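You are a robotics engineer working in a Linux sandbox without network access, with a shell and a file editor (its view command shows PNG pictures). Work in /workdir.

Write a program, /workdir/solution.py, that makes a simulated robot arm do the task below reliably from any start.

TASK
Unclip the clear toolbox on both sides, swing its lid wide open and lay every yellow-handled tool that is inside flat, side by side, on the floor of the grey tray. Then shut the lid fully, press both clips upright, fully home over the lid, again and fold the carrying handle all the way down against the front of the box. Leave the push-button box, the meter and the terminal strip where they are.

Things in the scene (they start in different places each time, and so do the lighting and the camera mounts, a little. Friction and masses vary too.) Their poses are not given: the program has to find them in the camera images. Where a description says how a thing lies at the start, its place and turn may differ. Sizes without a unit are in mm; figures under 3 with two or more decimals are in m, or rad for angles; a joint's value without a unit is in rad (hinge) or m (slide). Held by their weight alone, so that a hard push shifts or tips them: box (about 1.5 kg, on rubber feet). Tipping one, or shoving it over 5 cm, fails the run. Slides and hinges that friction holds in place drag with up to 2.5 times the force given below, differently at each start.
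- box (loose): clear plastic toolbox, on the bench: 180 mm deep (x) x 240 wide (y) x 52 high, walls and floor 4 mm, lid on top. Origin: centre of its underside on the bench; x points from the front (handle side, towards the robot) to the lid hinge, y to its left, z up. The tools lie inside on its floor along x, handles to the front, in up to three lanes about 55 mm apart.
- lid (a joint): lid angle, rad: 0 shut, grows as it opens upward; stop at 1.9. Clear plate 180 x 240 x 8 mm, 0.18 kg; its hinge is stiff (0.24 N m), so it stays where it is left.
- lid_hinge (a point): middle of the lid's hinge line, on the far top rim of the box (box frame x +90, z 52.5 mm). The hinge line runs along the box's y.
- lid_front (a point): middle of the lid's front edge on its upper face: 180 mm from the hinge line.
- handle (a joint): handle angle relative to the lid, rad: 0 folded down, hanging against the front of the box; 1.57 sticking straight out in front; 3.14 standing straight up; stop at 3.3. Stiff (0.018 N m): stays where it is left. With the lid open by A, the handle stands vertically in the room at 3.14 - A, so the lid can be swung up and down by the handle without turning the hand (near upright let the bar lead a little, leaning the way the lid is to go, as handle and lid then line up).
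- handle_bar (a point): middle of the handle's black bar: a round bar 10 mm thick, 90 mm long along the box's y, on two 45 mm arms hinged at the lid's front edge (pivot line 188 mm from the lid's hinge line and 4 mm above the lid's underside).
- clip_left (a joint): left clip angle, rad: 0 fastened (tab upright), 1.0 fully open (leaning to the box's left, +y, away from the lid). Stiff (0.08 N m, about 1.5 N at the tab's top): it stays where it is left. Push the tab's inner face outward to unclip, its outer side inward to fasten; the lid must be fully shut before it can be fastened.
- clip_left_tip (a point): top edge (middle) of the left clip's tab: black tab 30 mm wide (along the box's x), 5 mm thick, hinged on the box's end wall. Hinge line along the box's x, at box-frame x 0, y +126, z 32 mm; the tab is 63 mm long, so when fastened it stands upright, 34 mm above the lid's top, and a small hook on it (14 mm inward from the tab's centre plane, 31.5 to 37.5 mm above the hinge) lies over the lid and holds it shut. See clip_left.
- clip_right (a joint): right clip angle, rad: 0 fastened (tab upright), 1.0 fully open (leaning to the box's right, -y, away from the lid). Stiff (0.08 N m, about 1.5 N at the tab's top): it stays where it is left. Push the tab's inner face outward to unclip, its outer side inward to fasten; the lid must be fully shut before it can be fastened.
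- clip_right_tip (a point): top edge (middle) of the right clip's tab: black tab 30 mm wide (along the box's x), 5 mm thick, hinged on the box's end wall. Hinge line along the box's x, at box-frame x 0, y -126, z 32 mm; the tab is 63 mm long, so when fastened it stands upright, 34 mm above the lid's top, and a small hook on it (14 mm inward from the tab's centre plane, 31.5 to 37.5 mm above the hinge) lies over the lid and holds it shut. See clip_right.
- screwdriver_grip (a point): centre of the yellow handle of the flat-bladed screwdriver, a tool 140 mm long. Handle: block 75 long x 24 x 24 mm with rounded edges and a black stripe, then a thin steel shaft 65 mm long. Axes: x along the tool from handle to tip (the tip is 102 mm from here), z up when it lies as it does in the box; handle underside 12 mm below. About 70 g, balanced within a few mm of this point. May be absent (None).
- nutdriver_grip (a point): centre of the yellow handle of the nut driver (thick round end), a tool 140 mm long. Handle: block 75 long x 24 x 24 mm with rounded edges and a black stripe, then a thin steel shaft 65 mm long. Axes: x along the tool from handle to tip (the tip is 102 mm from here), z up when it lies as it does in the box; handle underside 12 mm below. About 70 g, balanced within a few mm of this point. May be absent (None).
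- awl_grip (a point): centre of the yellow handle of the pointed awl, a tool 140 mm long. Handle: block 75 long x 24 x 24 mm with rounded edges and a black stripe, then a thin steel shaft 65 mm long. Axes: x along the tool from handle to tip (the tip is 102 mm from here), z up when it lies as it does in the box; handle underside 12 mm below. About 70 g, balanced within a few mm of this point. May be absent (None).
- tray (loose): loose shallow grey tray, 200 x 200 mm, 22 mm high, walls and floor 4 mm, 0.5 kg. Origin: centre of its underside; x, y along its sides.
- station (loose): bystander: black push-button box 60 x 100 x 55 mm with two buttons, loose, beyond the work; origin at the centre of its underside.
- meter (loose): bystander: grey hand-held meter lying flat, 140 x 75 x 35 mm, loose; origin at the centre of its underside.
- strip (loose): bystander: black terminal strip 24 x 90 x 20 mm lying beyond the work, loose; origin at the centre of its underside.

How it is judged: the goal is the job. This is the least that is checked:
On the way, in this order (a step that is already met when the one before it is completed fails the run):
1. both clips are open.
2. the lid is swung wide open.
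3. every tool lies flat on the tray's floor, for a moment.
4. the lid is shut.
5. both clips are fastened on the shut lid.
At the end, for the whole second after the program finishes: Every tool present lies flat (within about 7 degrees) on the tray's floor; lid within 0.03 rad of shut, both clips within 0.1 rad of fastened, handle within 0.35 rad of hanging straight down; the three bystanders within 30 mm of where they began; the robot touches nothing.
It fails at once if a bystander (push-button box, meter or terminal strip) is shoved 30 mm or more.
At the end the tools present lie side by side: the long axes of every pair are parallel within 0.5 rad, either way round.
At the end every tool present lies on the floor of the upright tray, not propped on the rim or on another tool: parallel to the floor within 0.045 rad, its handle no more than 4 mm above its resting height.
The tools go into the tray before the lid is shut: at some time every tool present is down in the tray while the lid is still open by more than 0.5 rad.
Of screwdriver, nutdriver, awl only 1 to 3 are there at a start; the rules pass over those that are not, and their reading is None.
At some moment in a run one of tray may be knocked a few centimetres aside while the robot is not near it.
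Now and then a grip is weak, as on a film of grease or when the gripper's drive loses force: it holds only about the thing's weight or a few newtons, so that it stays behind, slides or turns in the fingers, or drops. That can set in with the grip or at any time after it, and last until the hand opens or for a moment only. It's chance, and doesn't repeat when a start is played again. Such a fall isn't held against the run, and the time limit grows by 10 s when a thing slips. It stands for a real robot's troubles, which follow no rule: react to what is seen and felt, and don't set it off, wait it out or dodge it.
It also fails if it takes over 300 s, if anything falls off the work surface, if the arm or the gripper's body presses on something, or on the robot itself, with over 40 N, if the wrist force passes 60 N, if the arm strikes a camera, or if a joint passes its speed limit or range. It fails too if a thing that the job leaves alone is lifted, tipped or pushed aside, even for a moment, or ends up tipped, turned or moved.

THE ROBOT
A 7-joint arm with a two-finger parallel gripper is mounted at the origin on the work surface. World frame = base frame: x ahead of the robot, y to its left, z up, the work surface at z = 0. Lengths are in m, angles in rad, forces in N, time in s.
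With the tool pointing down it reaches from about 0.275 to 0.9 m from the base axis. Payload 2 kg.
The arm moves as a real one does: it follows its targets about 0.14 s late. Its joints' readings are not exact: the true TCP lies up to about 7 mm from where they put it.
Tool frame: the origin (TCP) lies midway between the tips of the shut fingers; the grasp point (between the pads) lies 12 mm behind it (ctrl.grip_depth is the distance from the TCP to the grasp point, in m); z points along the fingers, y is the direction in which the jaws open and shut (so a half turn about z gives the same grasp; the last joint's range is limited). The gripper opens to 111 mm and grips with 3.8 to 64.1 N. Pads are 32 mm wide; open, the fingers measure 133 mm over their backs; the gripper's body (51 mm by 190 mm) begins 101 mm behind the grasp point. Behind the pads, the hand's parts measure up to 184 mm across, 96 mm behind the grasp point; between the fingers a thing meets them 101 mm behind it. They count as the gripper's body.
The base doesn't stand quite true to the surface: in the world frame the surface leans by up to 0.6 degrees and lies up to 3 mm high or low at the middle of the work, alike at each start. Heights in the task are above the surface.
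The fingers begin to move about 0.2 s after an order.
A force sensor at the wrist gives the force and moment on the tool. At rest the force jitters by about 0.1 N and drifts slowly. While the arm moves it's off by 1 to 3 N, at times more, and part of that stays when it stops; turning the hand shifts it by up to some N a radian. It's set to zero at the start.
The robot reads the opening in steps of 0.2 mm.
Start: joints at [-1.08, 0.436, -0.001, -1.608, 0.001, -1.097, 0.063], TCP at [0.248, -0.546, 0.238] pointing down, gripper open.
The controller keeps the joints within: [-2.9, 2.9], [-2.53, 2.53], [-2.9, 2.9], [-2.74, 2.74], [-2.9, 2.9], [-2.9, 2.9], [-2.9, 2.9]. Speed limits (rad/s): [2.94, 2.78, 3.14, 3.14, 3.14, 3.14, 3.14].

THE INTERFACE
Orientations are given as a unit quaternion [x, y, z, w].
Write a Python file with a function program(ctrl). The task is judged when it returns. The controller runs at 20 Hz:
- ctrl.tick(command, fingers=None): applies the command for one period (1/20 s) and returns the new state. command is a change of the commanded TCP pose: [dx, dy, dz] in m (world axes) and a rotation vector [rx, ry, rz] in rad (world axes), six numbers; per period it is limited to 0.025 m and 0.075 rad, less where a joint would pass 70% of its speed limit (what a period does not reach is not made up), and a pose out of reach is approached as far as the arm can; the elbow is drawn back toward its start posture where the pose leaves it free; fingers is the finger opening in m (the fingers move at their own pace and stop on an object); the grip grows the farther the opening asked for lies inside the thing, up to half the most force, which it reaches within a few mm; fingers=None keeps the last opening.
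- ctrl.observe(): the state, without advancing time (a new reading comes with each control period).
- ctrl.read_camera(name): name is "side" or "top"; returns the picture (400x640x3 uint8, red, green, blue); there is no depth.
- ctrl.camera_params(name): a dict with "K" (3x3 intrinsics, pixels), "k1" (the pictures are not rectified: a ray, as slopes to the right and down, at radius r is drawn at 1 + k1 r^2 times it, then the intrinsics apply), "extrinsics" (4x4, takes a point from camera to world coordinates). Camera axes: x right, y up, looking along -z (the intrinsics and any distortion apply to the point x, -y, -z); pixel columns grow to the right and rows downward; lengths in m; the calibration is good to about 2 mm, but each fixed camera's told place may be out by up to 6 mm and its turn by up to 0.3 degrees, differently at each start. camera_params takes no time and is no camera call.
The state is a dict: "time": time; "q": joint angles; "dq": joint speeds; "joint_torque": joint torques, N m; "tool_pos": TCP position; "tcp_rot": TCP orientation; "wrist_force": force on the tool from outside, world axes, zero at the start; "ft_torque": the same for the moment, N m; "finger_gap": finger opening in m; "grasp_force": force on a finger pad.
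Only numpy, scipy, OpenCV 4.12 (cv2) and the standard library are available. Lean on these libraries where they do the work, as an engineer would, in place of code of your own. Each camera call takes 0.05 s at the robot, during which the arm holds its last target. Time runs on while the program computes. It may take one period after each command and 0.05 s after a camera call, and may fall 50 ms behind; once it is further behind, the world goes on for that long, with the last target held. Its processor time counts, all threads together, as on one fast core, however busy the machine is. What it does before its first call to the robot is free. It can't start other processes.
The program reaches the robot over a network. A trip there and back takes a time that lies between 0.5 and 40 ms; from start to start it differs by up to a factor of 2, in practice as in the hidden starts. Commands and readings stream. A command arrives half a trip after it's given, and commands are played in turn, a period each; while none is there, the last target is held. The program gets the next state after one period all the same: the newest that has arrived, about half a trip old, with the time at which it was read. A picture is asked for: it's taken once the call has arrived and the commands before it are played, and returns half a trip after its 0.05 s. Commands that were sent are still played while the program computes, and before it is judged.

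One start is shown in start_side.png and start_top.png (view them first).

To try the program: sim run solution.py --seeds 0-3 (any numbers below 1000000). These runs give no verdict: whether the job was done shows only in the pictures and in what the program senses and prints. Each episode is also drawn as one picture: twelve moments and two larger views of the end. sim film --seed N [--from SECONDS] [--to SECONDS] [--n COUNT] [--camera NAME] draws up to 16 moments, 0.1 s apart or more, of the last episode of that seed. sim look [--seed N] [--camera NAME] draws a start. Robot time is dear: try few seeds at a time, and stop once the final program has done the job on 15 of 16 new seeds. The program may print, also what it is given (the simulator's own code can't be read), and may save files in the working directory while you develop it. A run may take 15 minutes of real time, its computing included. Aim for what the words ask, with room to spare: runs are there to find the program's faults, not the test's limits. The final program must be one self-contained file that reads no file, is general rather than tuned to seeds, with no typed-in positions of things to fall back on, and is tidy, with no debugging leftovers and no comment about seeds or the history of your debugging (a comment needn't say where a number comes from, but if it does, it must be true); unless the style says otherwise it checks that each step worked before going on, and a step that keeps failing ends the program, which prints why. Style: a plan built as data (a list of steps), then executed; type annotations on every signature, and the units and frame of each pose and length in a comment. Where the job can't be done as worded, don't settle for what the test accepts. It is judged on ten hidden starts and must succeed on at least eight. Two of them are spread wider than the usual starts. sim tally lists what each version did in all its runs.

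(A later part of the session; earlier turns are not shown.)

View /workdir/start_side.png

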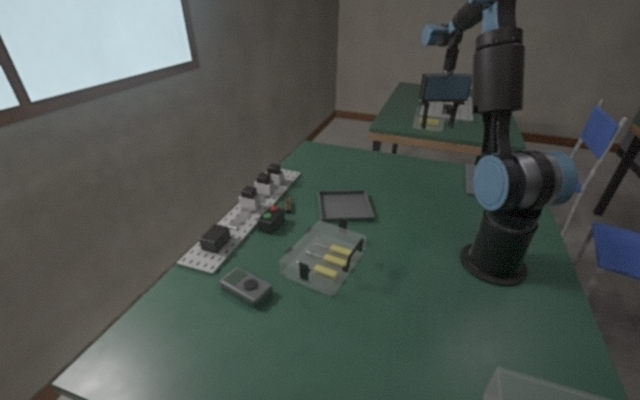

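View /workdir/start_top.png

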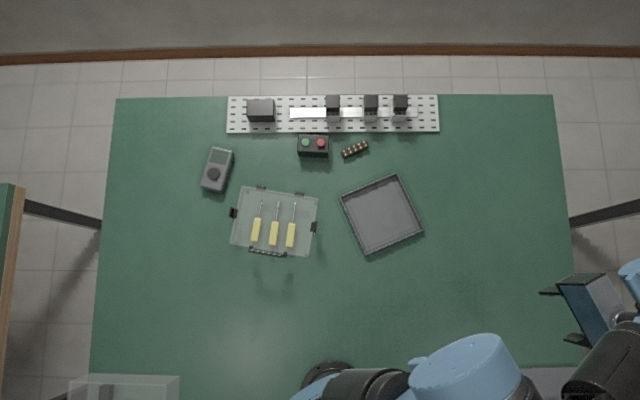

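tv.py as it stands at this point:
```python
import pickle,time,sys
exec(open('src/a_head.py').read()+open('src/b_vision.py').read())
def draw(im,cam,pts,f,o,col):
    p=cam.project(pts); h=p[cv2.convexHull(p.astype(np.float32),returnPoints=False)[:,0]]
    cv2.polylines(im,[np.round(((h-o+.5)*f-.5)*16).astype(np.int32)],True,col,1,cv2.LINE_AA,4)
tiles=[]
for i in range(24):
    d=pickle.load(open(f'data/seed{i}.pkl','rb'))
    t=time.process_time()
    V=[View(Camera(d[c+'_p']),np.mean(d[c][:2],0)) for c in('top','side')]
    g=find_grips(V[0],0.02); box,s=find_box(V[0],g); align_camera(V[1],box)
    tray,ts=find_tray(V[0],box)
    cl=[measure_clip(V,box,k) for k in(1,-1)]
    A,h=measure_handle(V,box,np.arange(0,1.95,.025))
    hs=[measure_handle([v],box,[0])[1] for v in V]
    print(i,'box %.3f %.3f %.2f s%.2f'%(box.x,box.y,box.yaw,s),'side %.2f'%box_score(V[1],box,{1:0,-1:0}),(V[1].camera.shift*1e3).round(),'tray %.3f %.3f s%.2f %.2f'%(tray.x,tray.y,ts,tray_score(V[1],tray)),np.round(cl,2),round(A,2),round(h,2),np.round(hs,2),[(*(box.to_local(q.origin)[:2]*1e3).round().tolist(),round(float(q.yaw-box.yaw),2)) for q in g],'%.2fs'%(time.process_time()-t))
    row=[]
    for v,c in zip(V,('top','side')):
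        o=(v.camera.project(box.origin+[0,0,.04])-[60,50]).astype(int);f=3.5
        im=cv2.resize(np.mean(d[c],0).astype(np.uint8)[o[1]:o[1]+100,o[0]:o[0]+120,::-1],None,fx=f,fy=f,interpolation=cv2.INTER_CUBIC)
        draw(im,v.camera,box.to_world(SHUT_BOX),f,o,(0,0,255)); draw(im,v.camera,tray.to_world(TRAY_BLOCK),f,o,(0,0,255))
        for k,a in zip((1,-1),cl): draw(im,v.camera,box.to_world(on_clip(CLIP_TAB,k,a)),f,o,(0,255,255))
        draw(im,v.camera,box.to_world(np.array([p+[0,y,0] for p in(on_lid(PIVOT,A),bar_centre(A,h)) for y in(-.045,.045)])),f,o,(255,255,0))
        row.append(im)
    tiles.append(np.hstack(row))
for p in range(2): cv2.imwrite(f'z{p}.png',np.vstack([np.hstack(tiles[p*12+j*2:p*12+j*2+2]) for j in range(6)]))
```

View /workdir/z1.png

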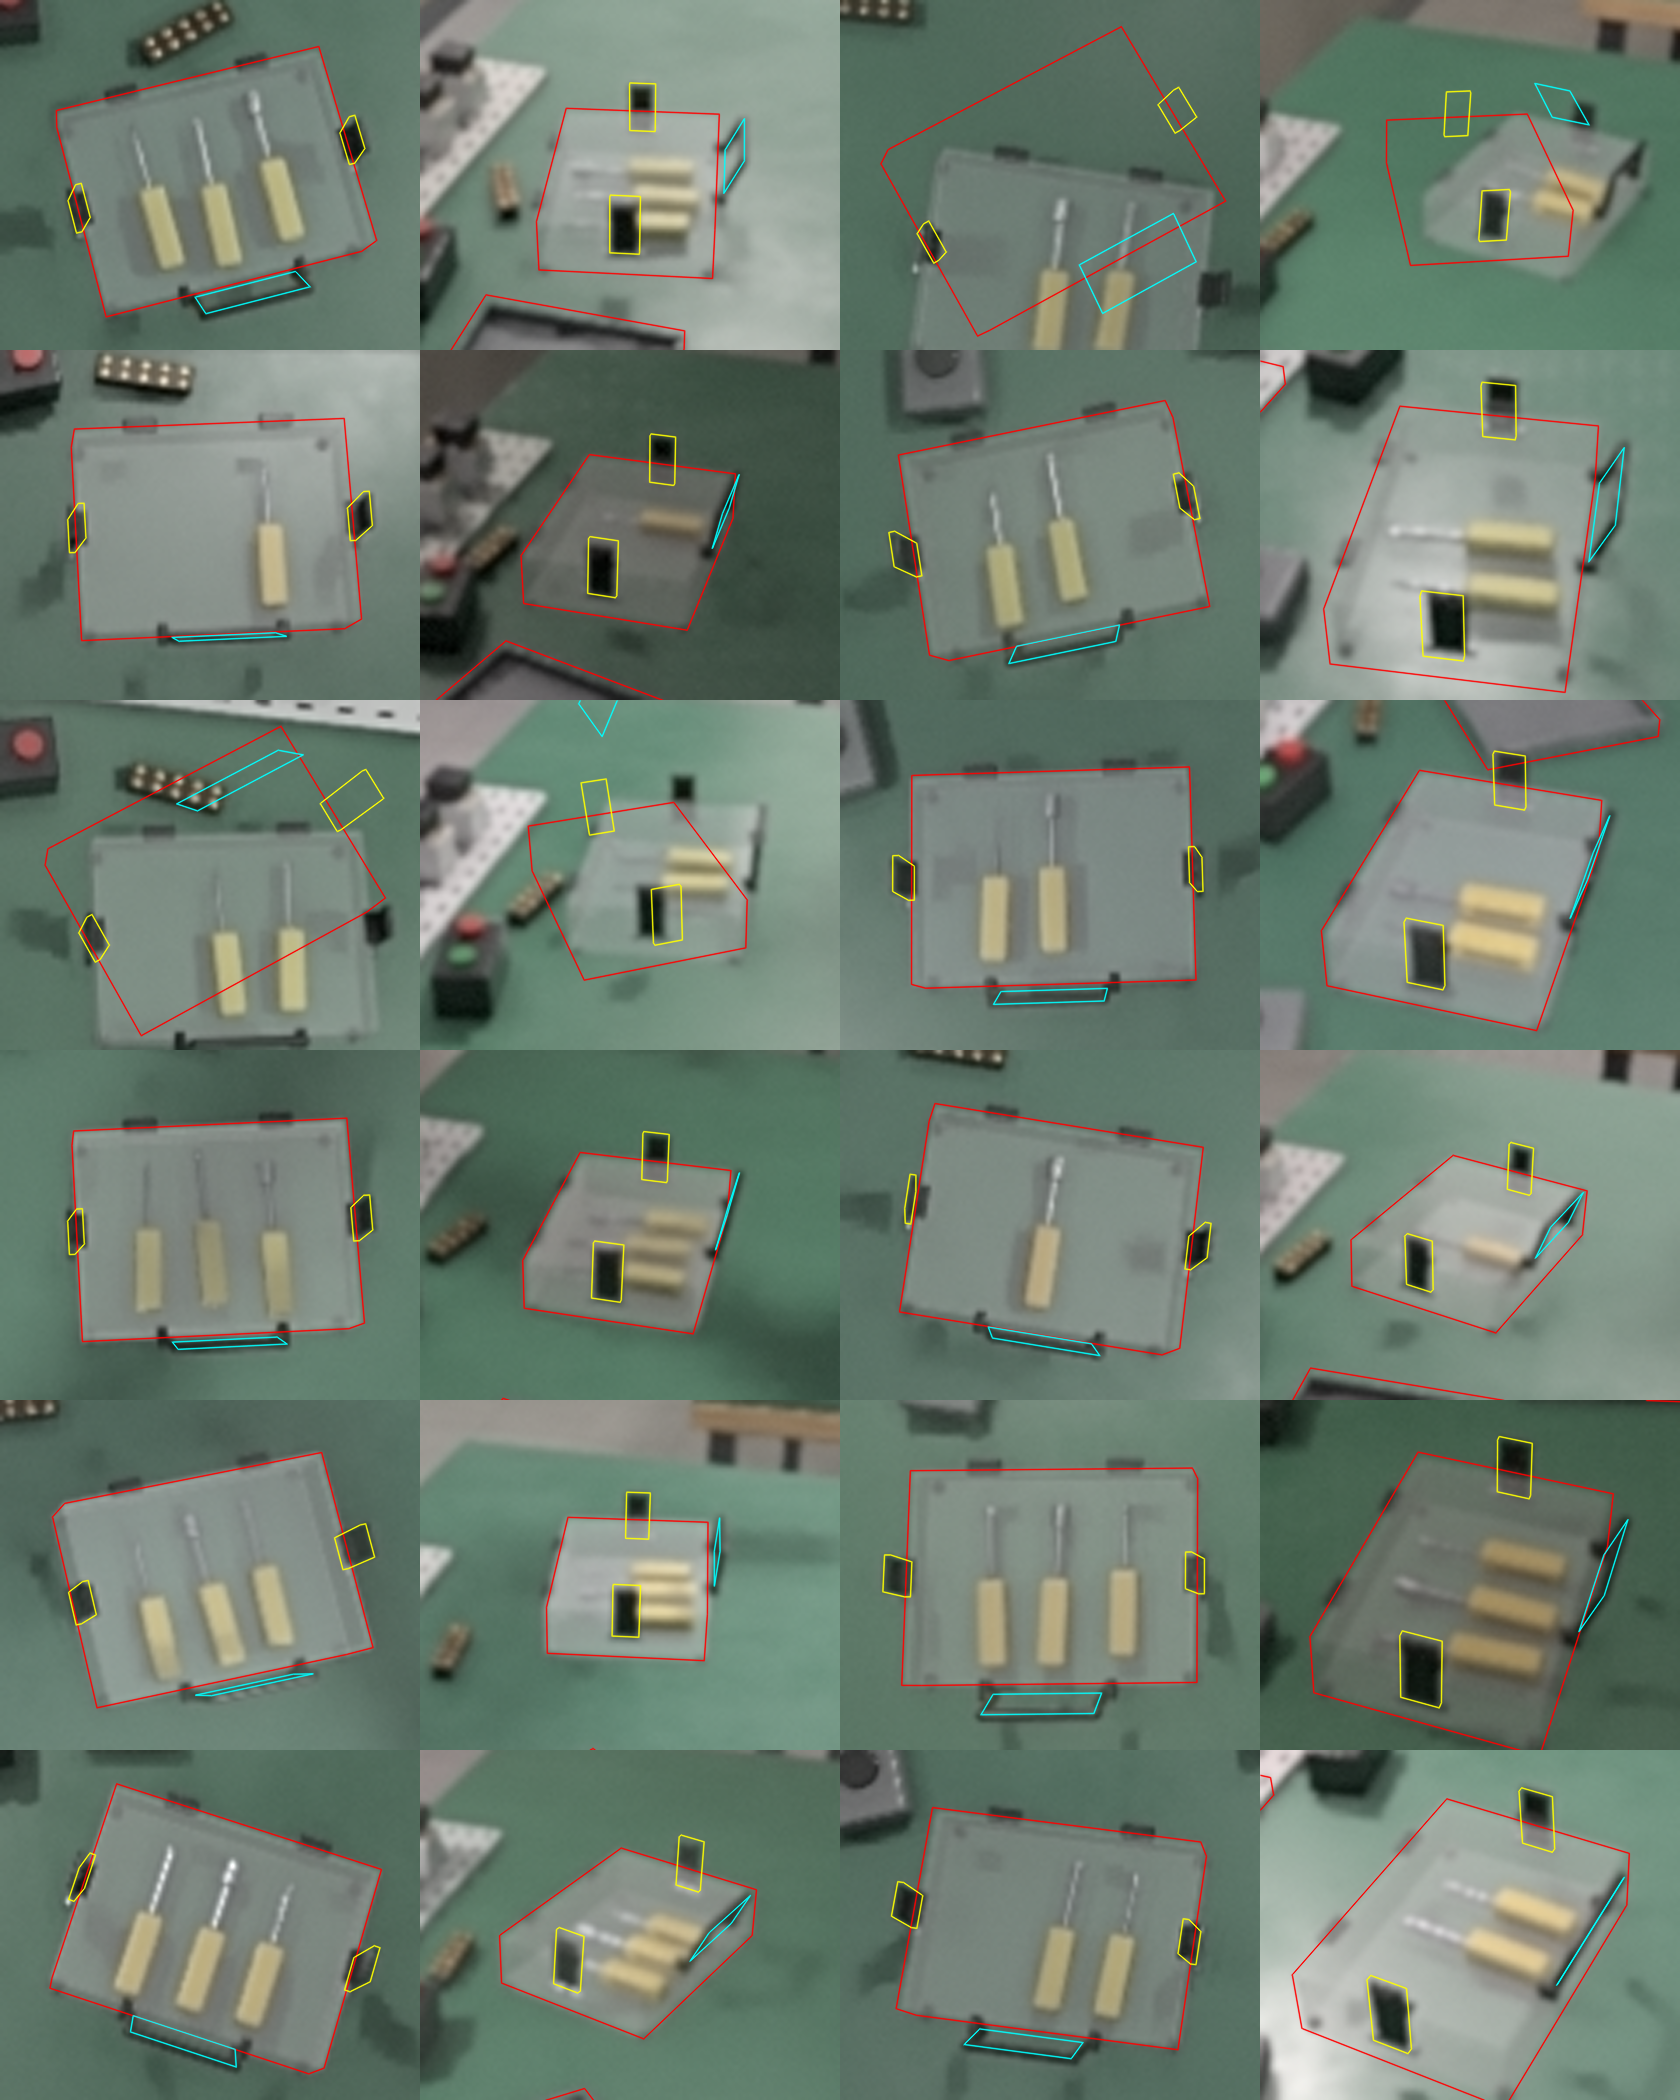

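```bash
cd /workdir; cat > t2.py <<'E'
import pickle
exec(open('src/a_head.py').read()+open('src/b_vision.py').read())
R=[]
for i in (15,23,0,19):
    d=pickle.load(open(f'data/seed{i}.pkl','rb'))
    v=View(Camera(d['top_p']),np.mean(d['top'][:2],0))
    R.append(np.hstack([np.clip(x,0,255)[80:300,160:480] for x in ((v.grey+.3)*700,v.yellow*500+50,v.dark*250)]))
cv2.imwrite('z0.png',cv2.resize(np.vstack(R).astype(np.uint8),None,fx=1.8,fy=1.8))
for i in range(24):
    d=pickle.load(open(f'data/seed{i}.pkl','rb'))
    v=View(Camera(d['top_p']),np.mean(d['top'][:2],0))
    print(i,[ (round(float(np.median(v.at(v.yellow,g.to_world(grid(np.linspace(-.03,.03,9),[-.005,0,.005]))))),2),round(float(np.mean(v.at(v.dark,g.to_world(grid(np.linspace(-.03,.03,9),[-.005,0,.005]))))),2)) for g in find_grips(v,.02)])
E
python3 t2.py
```

View /workdir/z0.png

```text
0 [(0.18, 0.43), (0.25, 0.0), (0.25, 0.0)]
1 [(0.16, 0.33), (0.27, 0.0), (0.27, 0.0)]
2 [(0.18, 0.38), (0.23, 0.02), (0.23, 0.02), (0.24, 0.0)]
3 [(0.23, 0.0)]
4 [(0.18, 0.37), (0.24, 0.0), (0.24, 0.0)]
5 [(0.19, 0.41), (0.25, 0.01)]
6 [(0.24, 0.02), (0.24, 0.0)]
7 [(0.23, 0.01), (0.24, 0.0)]
8 [(0.16, 0.3), (0.25, 0.01), (0.24, 0.02), (0.24, 0.01)]
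9 [(0.17, 0.36), (0.24, 0.0)]
10 [(0.15, 0.29), (0.26, 0.0)]
11 [(0.23, 0.0), (0.25, 0.0)]
12 [(0.18, 0.42), (0.26, 0.01), (0.25, 0.02), (0.25, 0.0)]
13 [(0.15, 0.32), (0.25, 0.0), (0.24, 0.0)]
14 [(0.21, 0.0)]
15 [(0.26, 0.0), (0.26, 0.0)]
16 [(0.17, 0.37), (0.26, 0.01), (0.25, 0.0)]
17 [(0.22, 0.0), (0.22, 0.01)]
18 [(0.2, 0.01), (0.21, 0.01), (0.22, 0.01)]
19 [(0.21, 0.0)]
20 [(0.21, 0.01), (0.22, 0.02), (0.21, 0.0)]
21 [(0.22, 0.0), (0.22, 0.01), (0.22, 0.0)]
22 [(0.23, 0.01), (0.24, 0.01), (0.24, 0.0)]
23 [(0.24, 0.0), (0.25, 0.0)]
```

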